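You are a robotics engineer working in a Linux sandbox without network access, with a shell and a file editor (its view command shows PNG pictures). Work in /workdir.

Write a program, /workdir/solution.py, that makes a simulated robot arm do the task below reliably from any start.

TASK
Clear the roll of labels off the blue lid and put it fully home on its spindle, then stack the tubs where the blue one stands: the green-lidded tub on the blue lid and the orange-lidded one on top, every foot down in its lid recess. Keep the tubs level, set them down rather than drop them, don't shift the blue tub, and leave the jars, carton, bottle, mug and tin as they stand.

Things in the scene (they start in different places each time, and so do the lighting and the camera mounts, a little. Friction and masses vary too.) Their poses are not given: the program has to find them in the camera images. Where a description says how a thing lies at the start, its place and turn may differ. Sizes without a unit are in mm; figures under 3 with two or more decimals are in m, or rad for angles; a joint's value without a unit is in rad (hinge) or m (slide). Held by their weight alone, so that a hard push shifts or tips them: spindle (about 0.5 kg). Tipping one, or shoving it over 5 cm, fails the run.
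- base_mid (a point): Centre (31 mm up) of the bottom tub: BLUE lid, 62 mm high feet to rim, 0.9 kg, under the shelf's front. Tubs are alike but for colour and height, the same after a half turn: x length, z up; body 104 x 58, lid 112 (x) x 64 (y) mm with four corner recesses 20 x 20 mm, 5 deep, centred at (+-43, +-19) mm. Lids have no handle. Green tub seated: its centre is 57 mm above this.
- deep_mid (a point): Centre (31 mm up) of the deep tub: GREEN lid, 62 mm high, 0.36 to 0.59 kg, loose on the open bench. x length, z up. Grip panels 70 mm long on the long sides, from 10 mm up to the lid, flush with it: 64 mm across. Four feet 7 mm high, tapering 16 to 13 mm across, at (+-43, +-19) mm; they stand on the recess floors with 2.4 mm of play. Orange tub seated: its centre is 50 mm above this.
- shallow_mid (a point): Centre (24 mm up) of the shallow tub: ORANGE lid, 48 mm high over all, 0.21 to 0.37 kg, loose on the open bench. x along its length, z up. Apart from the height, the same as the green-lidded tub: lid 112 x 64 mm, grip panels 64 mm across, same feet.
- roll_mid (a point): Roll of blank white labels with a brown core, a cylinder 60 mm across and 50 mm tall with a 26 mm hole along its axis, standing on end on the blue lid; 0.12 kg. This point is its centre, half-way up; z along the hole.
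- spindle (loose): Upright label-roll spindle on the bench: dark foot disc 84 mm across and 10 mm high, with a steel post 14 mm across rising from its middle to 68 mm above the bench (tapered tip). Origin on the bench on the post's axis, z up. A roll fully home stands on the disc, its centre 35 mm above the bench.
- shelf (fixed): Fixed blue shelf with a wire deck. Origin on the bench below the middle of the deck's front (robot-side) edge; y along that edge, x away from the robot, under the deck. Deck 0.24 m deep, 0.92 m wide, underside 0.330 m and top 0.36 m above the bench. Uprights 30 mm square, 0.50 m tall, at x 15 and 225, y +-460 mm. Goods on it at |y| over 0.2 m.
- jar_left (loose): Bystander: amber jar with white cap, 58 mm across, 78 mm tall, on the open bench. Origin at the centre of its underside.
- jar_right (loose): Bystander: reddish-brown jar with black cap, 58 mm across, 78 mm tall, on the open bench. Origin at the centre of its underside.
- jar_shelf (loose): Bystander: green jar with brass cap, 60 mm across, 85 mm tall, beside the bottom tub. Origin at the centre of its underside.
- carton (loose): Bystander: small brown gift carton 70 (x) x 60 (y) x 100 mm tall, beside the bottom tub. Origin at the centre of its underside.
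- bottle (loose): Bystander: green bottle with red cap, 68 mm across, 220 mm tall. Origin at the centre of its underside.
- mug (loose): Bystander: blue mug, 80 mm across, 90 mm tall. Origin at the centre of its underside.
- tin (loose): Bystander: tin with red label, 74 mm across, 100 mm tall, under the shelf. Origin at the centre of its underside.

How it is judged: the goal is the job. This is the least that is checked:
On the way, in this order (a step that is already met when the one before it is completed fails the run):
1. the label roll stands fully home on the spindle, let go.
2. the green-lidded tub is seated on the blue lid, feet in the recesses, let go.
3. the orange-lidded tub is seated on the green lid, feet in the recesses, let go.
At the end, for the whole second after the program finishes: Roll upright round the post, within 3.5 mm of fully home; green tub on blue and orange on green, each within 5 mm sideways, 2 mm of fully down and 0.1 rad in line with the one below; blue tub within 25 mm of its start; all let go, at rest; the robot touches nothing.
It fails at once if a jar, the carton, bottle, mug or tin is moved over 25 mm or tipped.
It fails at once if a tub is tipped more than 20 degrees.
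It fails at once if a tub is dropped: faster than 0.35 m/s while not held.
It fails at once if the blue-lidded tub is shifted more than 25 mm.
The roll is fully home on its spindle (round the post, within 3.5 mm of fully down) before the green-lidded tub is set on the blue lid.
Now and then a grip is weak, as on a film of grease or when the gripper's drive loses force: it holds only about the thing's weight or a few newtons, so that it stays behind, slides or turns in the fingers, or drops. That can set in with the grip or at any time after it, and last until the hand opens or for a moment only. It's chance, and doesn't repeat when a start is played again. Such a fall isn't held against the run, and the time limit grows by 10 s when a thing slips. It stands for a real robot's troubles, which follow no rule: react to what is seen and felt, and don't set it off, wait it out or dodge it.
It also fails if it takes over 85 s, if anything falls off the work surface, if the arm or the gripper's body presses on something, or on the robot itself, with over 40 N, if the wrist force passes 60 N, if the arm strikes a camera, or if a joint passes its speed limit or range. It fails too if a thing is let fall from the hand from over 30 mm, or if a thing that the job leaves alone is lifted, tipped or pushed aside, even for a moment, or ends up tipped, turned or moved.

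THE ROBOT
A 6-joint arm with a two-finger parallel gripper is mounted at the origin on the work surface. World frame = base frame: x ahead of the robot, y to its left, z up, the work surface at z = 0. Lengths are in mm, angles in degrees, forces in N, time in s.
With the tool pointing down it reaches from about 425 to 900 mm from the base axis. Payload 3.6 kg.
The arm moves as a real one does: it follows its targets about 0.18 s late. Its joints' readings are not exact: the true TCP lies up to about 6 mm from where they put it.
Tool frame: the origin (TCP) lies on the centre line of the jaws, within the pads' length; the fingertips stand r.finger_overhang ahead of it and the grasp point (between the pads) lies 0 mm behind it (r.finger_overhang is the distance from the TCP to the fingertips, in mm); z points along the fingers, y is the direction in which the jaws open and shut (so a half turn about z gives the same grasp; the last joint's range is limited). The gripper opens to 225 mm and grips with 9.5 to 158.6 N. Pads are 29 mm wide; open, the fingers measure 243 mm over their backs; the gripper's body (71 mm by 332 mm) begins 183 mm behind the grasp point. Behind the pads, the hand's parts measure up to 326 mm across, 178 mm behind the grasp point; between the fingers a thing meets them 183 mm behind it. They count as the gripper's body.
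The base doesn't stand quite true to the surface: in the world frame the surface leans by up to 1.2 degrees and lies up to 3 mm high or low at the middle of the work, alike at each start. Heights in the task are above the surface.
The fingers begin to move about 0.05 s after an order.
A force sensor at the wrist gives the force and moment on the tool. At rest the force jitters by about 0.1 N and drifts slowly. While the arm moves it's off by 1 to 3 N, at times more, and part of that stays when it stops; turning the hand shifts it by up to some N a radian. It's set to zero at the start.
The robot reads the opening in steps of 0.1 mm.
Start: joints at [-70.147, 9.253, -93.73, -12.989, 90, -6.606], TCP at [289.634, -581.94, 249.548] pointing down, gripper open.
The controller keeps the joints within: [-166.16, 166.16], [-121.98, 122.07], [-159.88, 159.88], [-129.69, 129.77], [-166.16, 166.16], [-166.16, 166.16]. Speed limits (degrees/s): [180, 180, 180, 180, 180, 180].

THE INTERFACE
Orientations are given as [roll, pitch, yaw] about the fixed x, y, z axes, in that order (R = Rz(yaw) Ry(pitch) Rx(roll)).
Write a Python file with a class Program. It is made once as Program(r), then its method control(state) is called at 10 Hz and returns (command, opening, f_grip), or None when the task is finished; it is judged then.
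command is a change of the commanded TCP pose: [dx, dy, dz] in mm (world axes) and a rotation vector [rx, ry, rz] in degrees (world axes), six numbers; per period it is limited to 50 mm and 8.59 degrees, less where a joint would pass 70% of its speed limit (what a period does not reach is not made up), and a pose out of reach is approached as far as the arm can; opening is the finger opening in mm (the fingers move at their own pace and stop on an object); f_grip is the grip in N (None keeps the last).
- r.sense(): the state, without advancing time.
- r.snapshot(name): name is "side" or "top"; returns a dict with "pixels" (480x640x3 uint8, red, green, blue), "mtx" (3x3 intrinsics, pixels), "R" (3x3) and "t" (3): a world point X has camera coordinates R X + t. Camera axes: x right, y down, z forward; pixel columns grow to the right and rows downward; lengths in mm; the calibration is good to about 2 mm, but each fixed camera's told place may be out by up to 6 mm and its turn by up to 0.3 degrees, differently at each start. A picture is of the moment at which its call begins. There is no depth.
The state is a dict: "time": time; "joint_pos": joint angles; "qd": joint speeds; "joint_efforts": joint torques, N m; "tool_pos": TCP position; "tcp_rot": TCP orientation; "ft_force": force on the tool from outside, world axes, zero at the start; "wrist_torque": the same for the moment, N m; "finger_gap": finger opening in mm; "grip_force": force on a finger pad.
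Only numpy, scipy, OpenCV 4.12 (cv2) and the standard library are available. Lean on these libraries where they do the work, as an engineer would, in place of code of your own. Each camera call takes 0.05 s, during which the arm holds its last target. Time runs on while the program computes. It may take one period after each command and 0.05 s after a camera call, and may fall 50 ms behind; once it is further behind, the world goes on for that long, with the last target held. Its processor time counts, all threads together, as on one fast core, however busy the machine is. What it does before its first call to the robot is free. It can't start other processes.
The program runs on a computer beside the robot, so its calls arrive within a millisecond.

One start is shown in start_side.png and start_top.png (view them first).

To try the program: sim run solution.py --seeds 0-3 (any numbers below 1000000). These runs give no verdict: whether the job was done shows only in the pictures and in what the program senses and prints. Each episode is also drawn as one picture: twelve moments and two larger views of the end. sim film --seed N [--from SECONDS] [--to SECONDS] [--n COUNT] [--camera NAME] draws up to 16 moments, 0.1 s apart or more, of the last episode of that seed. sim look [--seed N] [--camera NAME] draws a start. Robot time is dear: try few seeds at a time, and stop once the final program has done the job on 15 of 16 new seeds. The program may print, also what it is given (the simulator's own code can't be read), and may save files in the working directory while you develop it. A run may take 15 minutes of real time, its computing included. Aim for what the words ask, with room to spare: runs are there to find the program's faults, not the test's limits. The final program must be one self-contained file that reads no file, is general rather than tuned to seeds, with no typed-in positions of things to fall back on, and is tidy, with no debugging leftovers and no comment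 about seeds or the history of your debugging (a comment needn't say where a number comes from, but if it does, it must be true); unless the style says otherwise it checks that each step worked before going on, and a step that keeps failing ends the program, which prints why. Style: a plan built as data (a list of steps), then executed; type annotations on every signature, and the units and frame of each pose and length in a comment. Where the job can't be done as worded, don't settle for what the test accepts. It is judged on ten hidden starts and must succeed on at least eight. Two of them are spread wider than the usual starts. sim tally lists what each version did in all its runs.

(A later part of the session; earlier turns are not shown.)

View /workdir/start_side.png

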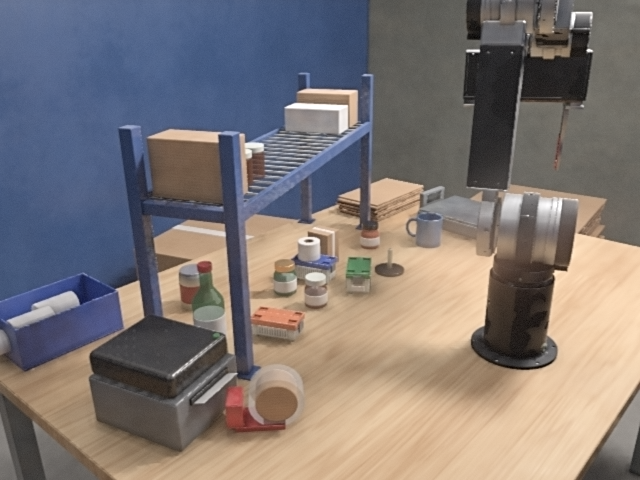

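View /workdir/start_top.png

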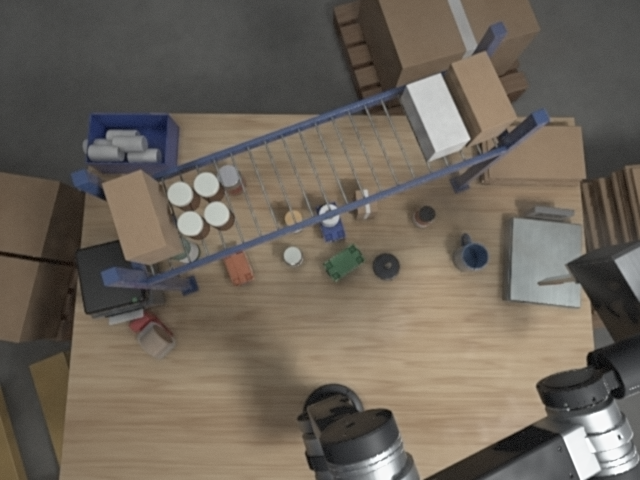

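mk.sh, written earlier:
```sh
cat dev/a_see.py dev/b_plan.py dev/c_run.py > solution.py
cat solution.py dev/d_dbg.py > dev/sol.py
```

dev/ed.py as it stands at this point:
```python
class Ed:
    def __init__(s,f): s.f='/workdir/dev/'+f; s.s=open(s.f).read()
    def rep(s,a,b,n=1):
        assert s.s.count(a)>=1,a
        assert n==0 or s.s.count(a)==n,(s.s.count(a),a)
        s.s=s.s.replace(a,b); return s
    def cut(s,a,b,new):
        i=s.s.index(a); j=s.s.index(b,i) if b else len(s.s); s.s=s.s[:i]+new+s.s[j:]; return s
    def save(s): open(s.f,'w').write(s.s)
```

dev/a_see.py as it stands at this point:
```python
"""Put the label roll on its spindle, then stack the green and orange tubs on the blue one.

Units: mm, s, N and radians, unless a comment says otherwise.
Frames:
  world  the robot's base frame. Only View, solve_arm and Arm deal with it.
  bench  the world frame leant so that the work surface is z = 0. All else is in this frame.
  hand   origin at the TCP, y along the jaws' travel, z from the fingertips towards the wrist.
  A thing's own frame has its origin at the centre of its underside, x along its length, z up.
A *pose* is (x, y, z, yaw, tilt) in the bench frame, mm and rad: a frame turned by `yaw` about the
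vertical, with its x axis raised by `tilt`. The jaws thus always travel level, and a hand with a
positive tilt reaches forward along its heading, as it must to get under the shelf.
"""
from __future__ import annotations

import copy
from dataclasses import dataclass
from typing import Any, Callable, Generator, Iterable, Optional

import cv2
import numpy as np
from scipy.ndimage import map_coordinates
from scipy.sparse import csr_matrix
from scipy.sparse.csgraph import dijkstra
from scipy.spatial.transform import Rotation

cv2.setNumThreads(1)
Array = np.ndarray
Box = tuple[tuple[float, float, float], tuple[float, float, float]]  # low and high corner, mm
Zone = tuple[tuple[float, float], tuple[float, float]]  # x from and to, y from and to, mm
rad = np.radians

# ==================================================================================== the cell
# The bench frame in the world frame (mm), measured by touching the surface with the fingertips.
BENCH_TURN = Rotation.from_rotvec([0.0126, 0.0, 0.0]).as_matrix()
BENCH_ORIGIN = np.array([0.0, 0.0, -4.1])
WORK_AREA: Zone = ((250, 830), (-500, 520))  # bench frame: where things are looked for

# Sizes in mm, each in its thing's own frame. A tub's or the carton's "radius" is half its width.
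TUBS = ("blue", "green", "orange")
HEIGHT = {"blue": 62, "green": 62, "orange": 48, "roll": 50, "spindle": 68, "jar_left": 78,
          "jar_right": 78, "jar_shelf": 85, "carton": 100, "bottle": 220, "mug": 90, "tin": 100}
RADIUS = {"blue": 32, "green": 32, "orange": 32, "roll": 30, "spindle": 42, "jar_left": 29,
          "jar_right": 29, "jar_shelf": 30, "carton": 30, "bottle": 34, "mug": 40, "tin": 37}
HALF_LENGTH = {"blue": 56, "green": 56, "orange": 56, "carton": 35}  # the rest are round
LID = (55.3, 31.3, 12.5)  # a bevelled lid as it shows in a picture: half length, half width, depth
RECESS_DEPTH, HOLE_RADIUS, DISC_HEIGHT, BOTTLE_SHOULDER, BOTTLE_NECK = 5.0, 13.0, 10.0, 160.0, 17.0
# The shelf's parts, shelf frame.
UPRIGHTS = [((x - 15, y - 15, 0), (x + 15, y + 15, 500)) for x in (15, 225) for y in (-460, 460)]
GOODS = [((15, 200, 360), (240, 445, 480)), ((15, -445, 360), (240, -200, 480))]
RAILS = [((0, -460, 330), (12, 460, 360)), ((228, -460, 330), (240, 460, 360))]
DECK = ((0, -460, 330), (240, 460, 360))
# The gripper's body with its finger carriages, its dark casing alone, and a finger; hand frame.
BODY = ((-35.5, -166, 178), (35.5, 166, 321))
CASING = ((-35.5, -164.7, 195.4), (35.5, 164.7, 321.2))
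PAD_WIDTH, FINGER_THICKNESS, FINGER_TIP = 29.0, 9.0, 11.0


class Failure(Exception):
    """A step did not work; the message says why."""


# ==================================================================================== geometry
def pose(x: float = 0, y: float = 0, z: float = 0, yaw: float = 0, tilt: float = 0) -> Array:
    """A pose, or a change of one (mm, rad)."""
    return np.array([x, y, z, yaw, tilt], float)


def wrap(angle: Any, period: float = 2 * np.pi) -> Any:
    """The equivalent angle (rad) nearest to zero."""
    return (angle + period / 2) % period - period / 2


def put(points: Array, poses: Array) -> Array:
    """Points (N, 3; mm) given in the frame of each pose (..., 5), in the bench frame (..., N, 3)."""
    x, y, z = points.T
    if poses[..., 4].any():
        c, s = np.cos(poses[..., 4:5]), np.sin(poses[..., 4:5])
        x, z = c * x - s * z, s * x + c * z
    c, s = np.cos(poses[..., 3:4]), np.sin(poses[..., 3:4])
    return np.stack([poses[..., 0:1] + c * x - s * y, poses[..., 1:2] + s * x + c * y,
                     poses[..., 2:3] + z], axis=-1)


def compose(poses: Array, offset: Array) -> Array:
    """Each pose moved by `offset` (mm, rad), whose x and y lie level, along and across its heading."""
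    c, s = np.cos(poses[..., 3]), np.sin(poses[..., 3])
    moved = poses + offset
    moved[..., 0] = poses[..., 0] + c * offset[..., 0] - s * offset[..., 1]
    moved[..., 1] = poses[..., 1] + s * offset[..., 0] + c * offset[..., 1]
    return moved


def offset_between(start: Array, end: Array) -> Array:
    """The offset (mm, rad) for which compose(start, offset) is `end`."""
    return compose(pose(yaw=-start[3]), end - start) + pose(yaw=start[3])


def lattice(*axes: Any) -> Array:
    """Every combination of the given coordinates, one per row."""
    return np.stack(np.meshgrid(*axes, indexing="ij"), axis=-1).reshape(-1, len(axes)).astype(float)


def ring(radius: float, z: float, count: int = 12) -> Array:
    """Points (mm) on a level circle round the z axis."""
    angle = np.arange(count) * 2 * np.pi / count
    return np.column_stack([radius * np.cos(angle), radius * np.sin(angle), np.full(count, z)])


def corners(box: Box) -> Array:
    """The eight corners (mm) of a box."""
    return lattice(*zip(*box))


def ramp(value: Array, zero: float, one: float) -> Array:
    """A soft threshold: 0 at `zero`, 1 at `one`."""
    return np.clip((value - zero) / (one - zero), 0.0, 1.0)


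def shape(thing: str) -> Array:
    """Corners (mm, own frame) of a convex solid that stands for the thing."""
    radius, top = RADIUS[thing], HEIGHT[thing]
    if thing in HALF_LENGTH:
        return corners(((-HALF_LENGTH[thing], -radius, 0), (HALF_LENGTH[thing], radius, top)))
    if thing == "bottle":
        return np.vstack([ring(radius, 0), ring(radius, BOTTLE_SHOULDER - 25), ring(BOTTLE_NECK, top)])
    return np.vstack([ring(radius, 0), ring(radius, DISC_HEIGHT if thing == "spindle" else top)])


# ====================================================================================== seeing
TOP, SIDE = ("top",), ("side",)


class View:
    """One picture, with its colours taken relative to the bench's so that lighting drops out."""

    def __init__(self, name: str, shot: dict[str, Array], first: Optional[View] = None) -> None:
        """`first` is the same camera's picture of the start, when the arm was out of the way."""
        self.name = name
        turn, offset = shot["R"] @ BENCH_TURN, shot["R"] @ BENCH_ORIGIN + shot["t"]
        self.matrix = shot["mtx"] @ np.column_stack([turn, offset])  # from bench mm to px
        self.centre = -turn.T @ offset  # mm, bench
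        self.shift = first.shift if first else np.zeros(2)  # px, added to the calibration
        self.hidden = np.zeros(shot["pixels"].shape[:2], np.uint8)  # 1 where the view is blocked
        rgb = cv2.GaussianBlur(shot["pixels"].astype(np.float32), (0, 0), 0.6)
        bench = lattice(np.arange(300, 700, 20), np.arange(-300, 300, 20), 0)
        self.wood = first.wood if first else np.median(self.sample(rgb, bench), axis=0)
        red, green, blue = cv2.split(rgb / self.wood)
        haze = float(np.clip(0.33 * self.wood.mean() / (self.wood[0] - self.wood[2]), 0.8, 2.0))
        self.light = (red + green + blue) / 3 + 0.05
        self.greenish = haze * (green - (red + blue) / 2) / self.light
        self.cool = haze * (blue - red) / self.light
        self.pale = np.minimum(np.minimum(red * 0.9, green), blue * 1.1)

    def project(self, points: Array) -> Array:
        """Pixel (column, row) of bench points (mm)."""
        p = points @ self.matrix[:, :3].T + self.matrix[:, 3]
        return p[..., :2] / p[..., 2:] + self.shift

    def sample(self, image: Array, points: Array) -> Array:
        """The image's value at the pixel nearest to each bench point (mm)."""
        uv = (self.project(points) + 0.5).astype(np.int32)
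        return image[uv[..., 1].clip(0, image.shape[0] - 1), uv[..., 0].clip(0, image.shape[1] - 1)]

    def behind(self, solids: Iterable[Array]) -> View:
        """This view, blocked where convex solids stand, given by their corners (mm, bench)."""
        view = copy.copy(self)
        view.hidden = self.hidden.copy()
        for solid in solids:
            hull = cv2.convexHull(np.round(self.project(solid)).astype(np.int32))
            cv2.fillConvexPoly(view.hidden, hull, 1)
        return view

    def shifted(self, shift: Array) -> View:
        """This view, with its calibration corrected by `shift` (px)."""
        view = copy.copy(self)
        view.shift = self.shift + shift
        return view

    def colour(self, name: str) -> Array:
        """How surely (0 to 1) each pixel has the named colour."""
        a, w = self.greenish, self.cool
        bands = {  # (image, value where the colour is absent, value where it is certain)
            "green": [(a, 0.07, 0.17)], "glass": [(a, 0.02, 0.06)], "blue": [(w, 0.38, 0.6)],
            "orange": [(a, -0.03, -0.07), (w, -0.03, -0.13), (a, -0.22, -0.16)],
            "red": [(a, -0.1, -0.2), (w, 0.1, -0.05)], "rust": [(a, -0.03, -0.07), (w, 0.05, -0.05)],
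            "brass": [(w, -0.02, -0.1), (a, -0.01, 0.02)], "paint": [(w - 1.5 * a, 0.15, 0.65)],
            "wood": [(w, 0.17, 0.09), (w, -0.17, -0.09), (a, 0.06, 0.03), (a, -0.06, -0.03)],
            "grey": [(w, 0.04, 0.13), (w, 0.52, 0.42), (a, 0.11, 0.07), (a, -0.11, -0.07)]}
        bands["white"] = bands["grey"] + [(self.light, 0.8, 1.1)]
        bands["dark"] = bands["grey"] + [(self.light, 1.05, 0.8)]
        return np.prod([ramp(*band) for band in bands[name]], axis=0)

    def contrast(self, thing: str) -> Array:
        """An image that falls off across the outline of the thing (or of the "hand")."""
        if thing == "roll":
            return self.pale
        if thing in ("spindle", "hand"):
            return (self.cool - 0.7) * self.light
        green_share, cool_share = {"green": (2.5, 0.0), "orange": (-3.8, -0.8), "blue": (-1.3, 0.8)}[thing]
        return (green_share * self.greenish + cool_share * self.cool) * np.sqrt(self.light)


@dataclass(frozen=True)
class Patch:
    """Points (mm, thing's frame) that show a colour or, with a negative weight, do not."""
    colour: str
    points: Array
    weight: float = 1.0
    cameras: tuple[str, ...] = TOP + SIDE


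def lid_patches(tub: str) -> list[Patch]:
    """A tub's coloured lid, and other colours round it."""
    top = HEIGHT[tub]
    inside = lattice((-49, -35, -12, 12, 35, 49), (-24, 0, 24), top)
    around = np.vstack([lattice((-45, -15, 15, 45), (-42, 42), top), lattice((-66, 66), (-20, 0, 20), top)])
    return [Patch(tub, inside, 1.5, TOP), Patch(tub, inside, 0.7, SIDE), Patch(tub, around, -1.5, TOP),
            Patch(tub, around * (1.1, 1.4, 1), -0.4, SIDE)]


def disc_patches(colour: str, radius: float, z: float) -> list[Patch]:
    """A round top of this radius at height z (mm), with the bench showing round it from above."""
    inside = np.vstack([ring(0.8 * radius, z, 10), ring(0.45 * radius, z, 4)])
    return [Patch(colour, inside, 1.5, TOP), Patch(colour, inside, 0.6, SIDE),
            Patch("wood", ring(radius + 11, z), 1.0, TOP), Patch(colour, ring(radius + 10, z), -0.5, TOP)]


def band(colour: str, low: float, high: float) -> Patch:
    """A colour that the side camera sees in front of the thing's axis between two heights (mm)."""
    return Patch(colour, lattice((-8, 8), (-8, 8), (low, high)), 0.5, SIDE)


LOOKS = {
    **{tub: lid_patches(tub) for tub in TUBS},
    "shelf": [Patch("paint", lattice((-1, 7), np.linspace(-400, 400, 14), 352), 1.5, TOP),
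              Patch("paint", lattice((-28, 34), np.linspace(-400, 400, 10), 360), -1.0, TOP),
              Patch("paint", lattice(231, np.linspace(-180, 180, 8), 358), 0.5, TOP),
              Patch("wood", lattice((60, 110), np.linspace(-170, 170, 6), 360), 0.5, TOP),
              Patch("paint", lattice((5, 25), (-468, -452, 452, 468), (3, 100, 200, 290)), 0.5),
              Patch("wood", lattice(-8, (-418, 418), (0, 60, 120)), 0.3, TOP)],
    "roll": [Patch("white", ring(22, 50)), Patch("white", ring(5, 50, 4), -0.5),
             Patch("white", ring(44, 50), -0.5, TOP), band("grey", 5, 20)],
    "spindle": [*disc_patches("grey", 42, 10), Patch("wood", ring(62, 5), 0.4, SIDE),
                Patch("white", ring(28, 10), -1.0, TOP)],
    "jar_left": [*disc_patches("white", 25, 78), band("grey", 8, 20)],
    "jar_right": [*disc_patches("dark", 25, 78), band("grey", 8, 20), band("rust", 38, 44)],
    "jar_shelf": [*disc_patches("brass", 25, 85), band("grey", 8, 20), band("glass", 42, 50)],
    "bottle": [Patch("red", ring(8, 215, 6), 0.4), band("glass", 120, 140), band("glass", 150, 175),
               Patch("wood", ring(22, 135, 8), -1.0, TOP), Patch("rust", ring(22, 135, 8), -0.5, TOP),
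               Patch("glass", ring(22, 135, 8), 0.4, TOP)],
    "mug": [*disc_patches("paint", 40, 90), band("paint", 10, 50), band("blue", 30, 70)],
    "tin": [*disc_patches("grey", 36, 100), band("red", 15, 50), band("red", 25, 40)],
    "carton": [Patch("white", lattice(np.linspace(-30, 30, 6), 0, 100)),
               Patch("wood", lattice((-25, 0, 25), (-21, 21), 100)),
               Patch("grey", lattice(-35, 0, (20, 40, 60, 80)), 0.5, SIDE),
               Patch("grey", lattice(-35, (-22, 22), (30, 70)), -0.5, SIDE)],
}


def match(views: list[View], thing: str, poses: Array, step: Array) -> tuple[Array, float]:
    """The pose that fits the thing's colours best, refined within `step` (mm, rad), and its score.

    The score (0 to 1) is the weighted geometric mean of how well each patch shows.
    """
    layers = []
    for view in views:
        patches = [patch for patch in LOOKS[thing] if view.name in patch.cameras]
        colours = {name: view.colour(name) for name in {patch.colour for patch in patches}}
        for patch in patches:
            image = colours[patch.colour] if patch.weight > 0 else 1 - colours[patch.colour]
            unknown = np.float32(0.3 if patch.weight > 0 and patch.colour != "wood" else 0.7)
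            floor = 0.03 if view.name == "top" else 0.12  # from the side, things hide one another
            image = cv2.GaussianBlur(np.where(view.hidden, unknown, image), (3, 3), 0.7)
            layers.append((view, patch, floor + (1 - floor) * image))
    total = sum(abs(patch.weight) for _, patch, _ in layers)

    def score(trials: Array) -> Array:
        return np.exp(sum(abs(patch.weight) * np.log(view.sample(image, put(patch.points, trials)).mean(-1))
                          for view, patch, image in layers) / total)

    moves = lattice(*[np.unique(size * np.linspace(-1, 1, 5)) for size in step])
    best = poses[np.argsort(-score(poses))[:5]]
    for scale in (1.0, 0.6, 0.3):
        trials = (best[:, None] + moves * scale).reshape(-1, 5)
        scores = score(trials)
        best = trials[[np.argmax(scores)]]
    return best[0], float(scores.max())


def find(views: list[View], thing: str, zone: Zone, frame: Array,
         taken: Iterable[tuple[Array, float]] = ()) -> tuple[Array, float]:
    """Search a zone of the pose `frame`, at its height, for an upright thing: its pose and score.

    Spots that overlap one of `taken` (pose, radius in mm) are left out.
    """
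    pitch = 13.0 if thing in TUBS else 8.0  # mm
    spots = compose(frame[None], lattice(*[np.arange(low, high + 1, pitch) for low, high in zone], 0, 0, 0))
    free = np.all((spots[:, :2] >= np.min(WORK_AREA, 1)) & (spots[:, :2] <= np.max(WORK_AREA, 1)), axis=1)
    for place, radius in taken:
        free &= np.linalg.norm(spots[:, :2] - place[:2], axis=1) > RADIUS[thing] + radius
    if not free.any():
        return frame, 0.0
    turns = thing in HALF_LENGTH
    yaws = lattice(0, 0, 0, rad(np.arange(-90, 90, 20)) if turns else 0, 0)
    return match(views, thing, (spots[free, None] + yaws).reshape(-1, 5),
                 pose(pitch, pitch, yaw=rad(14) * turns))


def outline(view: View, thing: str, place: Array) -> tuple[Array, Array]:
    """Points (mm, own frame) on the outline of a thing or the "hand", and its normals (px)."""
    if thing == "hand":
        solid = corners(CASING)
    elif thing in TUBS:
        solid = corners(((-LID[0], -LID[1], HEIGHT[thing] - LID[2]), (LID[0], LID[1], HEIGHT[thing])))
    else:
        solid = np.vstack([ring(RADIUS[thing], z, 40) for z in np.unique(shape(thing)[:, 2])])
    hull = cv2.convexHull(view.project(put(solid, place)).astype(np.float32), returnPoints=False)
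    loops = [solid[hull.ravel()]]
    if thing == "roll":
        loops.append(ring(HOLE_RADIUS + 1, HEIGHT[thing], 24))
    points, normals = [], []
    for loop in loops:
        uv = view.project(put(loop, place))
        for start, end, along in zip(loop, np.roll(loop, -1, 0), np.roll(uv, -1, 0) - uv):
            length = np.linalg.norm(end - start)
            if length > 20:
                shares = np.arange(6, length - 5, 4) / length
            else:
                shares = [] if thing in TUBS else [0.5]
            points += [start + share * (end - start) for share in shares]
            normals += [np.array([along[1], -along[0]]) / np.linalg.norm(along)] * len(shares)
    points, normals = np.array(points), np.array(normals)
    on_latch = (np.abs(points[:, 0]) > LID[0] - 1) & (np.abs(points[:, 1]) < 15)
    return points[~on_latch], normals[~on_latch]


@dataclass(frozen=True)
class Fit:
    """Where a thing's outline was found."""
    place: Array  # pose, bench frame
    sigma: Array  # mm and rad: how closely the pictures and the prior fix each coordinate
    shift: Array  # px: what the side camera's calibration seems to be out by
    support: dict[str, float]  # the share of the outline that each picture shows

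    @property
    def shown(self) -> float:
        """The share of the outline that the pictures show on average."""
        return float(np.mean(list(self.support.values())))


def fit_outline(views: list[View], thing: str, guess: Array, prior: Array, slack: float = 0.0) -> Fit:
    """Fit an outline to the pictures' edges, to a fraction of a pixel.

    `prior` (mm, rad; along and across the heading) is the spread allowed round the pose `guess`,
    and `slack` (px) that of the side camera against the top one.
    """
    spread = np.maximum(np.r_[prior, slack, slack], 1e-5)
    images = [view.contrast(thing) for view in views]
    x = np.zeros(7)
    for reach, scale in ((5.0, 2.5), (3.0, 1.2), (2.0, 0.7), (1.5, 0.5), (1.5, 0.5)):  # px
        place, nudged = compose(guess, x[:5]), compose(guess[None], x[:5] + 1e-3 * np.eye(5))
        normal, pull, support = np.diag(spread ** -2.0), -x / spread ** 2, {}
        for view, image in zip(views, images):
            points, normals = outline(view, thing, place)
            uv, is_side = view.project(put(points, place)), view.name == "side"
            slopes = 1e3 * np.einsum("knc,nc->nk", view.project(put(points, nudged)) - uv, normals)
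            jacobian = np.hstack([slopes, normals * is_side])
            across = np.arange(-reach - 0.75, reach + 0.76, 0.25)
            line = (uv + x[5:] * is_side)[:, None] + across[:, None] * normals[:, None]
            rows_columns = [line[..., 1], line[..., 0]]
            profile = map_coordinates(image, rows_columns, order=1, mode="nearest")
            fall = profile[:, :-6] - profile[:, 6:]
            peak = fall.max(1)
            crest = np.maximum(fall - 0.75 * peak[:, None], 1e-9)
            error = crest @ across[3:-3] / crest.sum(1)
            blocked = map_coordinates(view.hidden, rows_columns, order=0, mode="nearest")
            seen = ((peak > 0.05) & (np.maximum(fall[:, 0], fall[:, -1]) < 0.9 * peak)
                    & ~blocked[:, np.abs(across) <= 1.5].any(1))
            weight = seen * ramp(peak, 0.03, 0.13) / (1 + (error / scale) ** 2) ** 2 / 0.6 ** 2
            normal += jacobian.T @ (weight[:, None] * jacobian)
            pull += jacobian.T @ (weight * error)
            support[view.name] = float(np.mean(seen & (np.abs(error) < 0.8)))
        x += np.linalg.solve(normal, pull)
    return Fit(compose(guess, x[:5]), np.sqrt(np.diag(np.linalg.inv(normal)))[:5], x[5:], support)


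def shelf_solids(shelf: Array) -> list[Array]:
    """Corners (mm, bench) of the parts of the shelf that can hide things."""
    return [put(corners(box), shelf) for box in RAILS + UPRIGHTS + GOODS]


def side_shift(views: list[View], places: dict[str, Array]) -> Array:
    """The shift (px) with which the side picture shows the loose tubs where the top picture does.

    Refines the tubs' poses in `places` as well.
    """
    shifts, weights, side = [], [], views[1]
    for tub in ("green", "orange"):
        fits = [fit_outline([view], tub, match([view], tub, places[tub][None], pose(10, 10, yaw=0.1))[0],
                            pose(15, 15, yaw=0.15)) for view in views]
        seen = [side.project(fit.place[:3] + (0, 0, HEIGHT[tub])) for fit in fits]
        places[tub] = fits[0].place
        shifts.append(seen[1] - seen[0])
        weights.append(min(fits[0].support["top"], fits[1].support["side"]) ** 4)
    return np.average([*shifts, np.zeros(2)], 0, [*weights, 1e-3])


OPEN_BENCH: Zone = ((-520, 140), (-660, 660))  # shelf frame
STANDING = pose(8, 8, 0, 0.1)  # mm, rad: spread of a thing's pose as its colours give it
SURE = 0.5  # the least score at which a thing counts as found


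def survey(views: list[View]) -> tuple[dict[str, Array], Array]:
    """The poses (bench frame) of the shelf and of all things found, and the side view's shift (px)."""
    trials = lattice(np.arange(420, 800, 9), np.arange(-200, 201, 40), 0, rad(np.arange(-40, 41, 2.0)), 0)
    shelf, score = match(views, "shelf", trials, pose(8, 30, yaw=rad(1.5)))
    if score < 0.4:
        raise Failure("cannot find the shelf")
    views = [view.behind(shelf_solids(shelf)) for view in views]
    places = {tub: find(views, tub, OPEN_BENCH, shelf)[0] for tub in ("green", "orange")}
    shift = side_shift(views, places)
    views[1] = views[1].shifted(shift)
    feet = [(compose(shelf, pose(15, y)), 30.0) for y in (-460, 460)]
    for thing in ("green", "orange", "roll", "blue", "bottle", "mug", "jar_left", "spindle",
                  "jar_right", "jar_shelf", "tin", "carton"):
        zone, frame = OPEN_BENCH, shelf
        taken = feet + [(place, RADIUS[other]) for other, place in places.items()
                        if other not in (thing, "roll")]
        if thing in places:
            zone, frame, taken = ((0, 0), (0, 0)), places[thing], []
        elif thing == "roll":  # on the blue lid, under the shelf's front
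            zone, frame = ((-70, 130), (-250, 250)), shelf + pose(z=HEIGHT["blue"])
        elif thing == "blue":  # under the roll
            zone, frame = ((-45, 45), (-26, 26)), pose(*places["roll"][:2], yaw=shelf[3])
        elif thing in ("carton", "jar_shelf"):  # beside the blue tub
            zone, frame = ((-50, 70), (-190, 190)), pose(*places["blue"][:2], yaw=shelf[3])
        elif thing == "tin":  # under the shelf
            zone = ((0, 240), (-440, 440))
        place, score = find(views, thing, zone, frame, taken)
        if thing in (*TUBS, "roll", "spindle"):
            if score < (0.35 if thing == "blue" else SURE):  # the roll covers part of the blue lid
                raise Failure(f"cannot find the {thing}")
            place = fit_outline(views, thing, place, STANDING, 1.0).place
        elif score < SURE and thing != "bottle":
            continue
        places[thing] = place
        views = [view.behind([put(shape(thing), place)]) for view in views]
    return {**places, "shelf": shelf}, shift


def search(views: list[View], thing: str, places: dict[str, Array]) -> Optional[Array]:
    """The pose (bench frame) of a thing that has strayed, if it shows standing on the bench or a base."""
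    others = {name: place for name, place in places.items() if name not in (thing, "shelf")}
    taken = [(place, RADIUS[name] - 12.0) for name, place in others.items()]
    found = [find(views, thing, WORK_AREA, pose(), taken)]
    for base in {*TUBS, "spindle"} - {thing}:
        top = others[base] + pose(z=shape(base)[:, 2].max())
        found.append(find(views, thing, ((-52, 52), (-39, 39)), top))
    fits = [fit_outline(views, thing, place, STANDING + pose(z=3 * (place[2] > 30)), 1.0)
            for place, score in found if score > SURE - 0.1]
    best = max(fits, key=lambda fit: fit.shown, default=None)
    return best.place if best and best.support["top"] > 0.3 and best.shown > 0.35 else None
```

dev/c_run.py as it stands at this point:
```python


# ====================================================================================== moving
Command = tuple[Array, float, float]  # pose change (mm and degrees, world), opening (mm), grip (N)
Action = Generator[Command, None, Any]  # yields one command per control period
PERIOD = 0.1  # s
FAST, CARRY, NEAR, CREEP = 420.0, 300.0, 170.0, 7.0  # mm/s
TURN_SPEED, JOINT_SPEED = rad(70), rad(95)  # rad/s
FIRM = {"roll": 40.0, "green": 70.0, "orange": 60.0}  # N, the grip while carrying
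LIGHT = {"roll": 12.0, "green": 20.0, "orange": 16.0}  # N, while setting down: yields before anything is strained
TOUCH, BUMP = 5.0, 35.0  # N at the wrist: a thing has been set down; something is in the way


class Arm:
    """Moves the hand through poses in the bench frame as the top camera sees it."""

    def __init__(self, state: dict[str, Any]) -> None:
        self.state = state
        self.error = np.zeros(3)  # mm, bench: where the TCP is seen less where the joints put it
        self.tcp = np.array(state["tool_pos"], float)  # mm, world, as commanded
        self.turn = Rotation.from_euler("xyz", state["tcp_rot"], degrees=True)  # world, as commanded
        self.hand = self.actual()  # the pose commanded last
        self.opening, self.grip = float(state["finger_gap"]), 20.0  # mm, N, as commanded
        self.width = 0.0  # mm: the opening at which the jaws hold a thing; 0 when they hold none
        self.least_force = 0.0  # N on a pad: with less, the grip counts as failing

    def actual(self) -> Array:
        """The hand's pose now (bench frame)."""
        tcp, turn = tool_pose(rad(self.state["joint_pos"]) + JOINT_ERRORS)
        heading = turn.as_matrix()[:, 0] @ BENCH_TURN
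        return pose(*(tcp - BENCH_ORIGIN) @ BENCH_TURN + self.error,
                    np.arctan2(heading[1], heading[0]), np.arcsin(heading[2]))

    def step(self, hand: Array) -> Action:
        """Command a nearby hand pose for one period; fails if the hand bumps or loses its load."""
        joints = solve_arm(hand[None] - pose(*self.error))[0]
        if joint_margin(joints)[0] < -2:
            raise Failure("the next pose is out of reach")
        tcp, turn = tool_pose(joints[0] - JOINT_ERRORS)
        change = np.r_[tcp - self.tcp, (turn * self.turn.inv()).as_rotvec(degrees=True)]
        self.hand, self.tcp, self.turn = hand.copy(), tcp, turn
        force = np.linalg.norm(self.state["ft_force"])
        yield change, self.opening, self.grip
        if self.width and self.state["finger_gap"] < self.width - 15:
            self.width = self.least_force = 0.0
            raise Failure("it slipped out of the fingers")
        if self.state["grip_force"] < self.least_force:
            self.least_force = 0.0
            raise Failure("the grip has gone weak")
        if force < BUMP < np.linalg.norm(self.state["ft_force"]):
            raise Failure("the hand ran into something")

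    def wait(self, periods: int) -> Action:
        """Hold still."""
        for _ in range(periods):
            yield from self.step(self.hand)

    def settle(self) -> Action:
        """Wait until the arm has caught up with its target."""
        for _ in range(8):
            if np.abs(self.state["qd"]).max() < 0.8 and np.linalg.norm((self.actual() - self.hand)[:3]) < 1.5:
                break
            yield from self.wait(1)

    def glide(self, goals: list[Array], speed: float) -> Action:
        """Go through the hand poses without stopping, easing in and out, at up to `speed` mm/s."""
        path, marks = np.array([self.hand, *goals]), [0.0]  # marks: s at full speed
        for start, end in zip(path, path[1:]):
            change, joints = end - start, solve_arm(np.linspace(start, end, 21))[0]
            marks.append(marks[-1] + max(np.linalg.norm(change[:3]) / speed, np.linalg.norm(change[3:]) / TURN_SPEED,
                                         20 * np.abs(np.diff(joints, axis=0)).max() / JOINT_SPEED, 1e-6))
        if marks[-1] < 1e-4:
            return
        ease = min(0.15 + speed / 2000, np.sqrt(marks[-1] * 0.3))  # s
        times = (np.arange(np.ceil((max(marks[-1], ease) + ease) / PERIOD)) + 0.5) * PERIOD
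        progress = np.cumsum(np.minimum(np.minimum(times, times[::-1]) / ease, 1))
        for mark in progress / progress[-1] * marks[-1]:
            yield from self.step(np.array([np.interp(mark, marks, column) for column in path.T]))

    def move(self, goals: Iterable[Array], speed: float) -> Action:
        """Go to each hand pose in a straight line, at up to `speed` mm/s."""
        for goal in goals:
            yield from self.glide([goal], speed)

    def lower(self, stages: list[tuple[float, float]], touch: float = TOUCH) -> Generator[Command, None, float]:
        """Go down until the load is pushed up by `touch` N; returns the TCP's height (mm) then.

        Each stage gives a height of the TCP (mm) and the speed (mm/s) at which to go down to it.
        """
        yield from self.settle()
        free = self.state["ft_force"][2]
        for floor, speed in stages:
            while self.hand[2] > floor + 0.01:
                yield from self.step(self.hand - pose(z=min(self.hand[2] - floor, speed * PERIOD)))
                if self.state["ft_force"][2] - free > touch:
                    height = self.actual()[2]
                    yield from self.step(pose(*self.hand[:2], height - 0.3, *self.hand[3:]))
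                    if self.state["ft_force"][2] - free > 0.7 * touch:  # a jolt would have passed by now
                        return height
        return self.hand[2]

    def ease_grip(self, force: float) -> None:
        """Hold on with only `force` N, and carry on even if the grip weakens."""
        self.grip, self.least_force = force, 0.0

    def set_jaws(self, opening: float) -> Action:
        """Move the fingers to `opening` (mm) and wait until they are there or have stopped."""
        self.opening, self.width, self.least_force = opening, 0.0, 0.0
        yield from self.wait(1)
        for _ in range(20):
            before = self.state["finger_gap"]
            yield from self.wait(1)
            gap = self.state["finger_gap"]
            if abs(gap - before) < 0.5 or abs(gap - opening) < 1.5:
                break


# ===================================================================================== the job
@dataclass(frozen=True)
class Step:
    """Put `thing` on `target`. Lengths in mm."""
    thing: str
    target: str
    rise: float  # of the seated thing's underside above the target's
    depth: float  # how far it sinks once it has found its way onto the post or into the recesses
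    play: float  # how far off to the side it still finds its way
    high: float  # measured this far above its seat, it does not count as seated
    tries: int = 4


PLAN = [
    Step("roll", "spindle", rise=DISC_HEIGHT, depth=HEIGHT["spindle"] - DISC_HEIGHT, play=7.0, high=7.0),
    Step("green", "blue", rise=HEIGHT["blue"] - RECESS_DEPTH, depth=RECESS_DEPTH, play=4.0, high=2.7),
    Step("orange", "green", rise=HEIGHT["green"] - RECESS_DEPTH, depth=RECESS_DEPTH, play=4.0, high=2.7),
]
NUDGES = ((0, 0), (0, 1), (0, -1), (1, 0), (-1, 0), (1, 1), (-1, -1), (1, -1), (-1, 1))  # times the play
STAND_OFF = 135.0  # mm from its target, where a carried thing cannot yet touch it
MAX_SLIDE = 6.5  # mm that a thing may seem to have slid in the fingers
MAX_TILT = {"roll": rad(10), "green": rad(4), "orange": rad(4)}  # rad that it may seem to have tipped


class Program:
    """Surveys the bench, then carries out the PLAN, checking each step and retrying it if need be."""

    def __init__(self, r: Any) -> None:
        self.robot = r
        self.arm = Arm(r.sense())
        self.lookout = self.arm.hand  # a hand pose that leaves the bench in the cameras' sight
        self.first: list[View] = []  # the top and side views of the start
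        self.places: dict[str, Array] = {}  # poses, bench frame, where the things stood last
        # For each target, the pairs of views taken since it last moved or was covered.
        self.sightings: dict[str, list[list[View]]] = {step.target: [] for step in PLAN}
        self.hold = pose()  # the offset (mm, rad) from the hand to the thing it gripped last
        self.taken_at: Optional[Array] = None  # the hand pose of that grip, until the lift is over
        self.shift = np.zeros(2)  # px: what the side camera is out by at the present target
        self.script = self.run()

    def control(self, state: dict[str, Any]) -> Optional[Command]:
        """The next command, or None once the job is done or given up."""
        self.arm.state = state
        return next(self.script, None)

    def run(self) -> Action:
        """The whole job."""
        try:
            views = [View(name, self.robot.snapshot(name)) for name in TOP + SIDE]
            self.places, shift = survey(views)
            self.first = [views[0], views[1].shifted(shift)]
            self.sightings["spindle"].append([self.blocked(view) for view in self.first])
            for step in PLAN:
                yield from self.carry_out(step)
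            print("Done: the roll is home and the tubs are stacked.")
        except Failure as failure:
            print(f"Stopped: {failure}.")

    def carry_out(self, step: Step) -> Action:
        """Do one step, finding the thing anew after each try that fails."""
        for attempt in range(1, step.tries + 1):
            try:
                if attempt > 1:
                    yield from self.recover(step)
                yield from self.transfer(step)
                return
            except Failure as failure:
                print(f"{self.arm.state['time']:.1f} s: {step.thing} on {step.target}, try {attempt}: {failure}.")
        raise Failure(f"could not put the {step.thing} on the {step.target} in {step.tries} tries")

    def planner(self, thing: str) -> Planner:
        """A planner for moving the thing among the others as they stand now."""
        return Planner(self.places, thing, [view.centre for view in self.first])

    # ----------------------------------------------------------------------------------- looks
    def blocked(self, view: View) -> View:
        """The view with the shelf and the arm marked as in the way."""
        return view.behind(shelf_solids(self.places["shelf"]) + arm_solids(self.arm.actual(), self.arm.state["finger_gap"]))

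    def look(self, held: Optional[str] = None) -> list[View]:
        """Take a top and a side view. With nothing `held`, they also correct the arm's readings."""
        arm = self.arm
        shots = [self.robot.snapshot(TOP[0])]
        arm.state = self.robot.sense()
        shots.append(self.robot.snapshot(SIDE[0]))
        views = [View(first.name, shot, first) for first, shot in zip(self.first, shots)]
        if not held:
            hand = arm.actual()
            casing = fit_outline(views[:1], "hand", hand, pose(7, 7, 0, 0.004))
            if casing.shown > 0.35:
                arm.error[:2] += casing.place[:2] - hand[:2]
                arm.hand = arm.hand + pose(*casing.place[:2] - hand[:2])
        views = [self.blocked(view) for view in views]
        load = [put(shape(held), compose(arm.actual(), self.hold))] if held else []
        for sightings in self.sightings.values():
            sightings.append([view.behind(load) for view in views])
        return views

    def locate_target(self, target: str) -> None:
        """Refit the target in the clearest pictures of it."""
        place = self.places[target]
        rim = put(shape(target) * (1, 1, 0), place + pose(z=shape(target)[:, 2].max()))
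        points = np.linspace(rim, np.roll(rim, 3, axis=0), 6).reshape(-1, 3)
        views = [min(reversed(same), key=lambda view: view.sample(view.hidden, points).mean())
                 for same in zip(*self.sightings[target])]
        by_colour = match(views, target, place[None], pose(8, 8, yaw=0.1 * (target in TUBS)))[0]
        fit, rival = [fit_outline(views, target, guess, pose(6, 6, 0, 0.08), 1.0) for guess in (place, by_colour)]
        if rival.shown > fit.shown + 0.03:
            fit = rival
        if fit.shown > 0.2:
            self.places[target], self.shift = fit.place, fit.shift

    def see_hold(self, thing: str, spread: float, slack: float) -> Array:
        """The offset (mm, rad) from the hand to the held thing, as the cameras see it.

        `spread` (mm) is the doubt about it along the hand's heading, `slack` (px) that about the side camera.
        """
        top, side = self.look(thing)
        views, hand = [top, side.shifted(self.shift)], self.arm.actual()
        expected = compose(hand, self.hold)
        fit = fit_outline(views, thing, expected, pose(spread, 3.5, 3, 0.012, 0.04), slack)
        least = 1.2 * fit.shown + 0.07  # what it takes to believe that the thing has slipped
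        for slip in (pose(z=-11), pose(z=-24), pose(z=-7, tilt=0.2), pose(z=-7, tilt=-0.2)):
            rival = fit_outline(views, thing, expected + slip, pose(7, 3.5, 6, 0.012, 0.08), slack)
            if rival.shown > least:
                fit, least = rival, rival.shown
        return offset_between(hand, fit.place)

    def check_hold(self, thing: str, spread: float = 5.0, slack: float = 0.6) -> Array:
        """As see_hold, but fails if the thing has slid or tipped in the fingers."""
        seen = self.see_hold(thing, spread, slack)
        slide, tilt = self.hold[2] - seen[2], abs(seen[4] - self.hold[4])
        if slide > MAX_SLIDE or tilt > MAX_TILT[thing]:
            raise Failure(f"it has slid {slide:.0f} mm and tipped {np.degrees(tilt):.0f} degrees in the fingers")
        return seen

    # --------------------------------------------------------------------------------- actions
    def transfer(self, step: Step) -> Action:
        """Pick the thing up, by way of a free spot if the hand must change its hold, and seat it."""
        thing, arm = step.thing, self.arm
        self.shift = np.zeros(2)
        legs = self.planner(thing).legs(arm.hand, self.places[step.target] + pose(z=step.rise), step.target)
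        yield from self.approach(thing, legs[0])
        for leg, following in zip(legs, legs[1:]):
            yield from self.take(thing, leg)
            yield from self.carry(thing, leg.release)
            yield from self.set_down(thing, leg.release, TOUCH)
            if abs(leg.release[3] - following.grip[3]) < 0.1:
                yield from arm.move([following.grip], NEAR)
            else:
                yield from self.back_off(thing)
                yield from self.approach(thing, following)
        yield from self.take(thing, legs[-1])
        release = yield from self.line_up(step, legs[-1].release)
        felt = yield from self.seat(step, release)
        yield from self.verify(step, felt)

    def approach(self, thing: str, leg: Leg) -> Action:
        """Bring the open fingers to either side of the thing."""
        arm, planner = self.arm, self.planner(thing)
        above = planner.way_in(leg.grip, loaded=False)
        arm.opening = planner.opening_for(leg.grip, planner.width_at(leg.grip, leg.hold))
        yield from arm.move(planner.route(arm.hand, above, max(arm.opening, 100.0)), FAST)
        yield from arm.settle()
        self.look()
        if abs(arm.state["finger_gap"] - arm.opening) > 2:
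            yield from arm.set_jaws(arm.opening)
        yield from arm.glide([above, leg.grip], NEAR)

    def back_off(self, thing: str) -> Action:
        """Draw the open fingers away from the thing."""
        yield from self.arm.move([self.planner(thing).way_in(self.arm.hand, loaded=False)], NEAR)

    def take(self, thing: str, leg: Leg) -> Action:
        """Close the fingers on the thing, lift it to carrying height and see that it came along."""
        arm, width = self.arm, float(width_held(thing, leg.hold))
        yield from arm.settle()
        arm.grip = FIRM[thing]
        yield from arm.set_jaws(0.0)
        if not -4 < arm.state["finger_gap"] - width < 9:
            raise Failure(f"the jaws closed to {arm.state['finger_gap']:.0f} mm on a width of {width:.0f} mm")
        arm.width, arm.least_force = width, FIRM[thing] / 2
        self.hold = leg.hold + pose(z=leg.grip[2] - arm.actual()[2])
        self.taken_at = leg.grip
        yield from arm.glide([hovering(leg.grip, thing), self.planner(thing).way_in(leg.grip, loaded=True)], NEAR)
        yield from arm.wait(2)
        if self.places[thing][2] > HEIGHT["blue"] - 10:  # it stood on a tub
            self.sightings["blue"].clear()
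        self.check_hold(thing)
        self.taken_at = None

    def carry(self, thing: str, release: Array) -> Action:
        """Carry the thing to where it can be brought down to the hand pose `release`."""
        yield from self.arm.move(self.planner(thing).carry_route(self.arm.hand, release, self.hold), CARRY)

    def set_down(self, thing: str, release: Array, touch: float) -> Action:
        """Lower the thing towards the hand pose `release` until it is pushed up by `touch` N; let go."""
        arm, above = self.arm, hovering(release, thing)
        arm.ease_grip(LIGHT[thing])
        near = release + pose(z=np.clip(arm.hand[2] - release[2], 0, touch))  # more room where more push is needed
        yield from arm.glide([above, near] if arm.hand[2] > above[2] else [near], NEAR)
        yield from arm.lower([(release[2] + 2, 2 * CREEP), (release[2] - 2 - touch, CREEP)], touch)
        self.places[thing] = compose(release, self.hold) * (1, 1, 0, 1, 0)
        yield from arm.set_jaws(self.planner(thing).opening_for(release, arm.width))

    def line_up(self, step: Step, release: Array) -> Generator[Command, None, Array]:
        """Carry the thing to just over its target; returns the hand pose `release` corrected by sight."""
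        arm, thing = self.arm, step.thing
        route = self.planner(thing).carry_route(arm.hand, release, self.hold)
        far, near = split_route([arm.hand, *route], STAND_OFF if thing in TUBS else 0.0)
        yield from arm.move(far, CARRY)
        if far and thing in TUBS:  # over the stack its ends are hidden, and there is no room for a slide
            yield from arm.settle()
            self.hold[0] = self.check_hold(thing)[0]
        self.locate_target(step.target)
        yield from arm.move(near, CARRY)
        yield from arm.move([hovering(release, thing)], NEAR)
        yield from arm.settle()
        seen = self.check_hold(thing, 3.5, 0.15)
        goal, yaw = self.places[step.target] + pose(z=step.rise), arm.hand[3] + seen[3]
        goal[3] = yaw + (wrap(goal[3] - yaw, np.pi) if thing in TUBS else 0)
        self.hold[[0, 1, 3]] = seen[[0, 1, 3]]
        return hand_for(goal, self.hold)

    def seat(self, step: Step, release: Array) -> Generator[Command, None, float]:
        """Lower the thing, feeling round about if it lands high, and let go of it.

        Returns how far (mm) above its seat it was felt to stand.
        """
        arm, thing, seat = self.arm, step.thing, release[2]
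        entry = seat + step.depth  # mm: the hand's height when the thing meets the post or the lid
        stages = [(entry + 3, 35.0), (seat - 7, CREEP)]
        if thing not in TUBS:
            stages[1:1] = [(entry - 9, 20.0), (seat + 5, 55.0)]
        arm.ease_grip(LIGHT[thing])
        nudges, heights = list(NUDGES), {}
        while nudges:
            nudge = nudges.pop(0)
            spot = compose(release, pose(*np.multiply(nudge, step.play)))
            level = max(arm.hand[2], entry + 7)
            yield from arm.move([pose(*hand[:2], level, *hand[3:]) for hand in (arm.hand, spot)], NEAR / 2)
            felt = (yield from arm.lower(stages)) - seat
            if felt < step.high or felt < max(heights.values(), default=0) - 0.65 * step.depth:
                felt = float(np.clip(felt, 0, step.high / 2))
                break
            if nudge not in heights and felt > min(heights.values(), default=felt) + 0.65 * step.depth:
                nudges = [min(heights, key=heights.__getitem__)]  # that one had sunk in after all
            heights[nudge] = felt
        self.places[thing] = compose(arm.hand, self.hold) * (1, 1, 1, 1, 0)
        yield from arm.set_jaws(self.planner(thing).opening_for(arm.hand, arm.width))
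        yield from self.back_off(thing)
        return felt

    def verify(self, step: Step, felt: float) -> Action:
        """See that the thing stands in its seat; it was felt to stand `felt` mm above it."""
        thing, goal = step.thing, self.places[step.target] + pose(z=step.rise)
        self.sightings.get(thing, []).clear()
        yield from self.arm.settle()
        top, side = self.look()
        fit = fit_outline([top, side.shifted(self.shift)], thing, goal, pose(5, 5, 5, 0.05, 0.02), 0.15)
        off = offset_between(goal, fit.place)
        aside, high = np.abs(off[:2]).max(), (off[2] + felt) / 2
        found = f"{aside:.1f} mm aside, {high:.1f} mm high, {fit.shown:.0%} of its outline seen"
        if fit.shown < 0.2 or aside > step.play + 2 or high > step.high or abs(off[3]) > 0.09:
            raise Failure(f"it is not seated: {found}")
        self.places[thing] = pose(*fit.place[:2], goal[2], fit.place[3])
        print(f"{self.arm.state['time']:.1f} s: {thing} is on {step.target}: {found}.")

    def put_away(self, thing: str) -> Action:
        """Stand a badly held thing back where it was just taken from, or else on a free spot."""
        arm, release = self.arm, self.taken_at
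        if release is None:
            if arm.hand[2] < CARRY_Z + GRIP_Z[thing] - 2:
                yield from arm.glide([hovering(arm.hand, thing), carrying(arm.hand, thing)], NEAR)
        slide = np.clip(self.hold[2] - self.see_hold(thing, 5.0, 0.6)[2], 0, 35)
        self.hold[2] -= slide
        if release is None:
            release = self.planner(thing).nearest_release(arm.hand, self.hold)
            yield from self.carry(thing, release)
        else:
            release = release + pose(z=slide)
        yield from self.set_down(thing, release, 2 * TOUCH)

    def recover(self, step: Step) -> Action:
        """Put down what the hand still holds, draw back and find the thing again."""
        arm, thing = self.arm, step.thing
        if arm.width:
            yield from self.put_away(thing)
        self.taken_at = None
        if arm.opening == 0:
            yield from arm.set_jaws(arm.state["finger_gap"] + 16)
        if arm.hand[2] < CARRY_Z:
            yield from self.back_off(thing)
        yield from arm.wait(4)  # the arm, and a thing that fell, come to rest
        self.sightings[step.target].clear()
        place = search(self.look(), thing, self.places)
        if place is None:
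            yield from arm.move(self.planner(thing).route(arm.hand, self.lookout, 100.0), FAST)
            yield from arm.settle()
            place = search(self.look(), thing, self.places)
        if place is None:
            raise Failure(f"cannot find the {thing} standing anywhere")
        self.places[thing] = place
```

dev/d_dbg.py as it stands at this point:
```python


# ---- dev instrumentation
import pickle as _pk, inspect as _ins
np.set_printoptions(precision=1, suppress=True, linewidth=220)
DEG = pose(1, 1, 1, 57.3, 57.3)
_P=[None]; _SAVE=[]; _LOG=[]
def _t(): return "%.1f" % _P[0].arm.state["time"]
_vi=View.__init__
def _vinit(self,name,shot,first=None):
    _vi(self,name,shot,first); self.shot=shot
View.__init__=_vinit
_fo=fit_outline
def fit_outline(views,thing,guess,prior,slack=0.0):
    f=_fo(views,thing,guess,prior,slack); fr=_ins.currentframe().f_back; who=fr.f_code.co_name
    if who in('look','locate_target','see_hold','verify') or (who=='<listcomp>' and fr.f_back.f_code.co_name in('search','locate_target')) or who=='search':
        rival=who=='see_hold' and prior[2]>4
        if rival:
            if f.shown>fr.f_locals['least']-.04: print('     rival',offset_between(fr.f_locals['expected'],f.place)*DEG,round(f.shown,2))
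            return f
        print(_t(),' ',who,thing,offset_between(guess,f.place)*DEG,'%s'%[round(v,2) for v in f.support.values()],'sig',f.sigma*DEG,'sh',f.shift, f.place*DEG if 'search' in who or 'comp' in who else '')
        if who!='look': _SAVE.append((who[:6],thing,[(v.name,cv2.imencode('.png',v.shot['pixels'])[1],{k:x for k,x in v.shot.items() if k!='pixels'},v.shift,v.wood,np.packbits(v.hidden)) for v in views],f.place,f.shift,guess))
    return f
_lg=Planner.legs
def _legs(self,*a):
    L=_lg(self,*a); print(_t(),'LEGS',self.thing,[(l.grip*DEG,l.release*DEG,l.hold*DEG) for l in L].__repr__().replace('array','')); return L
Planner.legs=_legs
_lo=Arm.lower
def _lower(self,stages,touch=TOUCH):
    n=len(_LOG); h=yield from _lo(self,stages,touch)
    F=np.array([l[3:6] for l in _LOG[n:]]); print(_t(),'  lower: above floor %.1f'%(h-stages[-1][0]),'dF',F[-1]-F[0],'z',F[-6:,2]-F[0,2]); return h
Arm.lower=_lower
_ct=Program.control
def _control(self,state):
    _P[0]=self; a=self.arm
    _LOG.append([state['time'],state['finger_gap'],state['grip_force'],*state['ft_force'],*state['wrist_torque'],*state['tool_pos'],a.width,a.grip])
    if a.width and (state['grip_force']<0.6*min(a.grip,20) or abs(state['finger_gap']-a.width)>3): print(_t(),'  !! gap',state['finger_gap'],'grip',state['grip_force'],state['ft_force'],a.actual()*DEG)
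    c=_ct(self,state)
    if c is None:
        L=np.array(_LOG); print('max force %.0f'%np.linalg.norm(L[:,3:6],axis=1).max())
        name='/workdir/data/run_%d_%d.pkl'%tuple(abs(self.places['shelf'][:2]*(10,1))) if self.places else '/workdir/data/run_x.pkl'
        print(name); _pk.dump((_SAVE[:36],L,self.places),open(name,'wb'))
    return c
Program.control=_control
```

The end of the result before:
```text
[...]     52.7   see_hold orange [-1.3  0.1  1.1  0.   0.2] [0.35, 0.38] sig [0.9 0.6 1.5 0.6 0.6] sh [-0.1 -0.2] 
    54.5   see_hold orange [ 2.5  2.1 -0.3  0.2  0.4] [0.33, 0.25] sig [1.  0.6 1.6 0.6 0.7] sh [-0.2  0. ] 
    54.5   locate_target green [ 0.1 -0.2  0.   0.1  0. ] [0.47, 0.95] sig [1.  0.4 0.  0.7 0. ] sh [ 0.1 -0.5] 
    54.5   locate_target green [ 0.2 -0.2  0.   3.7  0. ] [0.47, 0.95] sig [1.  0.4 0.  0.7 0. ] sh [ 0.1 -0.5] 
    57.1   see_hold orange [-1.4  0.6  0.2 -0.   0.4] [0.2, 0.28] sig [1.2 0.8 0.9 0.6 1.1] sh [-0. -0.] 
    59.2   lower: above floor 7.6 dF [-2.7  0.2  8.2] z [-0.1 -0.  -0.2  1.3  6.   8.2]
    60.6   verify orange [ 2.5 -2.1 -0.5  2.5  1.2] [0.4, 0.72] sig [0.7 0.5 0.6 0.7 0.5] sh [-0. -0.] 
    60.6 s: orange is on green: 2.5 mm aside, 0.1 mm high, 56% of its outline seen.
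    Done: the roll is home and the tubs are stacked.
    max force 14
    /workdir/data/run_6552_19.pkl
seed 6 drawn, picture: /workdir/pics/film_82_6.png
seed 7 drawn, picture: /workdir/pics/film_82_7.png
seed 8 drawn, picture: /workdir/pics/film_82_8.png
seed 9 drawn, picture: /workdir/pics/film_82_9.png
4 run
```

```bash
cd /workdir; python3 - <<'E'
import sys; sys.path.insert(0,'/workdir/dev')
from ed import Ed
e=Ed('a_see.py')
e.cut("def search(",None,'''def confirm(views: list[View], thing: str, finds: list[tuple[Array, float]]) -> Optional[Array]:
    """Of the poses and scores that a thing's colours suggest, the pose that its outline bears out."""
    fits = [fit_outline(views, thing, place, STANDING + pose(z=3 * (place[2] > 30)), 1.0)
            for place, score in finds if score > SURE - 0.1]
    best = max(fits, key=lambda fit: fit.shown, default=None)
    return best.place if best and best.support["top"] > 0.25 and best.shown > 0.3 else None


def search(views: list[View], first: list[View], thing: str, places: dict[str, Array]) -> Optional[Array]:
    """The pose (bench frame) of a thing that has strayed, on the bench or on another; None if unseen.

    `first` are the views of the start: what looked like the roll on the bench then is not the roll.
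    """
    others = {name: place for name, place in places.items() if name not in (thing, "shelf")}
    taken = [(place, RADIUS[name] - 12.0) for name, place in others.items()]
    finds = [find(views, thing, ((-52, 52), (-39, 39)), others[base] + pose(z=shape(base)[:, 2].max()))
             for base in (*TUBS, "spindle") if base != thing]
    for _ in range(4):
        place, score = find(views, thing, WORK_AREA, pose(), taken)
        rim = put(ring(22, HEIGHT[thing]), place)
        if thing != "roll" or first[0].sample(first[0].colour("grey"), rim).mean() < 0.3:
            finds.append((place, score))
            break
        taken.append((place, 10.0))
    return confirm(views, thing, finds)
''')
e.save()
e=Ed('c_run.py')
e.cut("        place = search(self.look()",None,'''        place = confirm(views := self.look(), thing, [find(views, thing, ((-26, 26), (-26, 26)), self.places[thing])])
        if place is None:
            arm.opening = 80.0
            yield from arm.move(self.planner(thing).route(arm.hand, self.lookout, 100.0), FAST)
            yield from arm.settle()
            place = search(self.look(), self.first, thing, self.places)
        if place is None:
            raise Failure(f"cannot find the {thing} standing anywhere")
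        self.places[thing] = place
''')
e.rep("place = confirm(views := self.look(), thing, [find(","views = self.look()\n        place = confirm(views, thing, [find(")
e.rep('if not -4 < arm.state["finger_gap"] - width < 9:','if abs(arm.state["finger_gap"] - width) > 3.5:')
e.rep("((0, 0), (0, 1), (0, -1), (1, 0), (-1, 0), (1, 1), (-1, -1), (1, -1), (-1, 1))","((0, 0), (-1, 0), (1, 0), (0, 1), (0, -1), (-1, 1), (-1, -1), (1, 1), (1, -1))")
e.rep("least = 1.2 * fit.shown + 0.07","least = max(1.2 * fit.shown + 0.07, 0.18)")
e.save()
e=Ed('d_dbg.py')
e.rep("'search'","'confirm'",0).rep("if a.width and (state","if a.width and a.least_force and (state").rep("abs(state['finger_gap']-a.width)>3)","abs(state['finger_gap']-a.width)>4)")
e.save()
E
sh dev/mk.sh; sim run dev/probe2.py --seeds 10-59 | grep -E 'seed.*ran|shelf' | paste - - | awk '{print $2,$(NF-2),$(NF-1),$NF}' | awk '$2<600||$4>4||$4<-4' | tr '\n' ';'
```

View /workdir/pics/film_82_8.png

```text
12: 550 34 20;13: 554 40 -7;15: 534 -24 2;19: 554 106 -18;34: 546 -50 15;37: 546 -4 -17;41: 541 15 7;45: 531 4 -10;48: 532 40 8;49: 568 30 -4;50: 542 9 -15;53: 538 0 8;55: 541 37 -11;58: 587 55 -8;59: 545 10 13;
```

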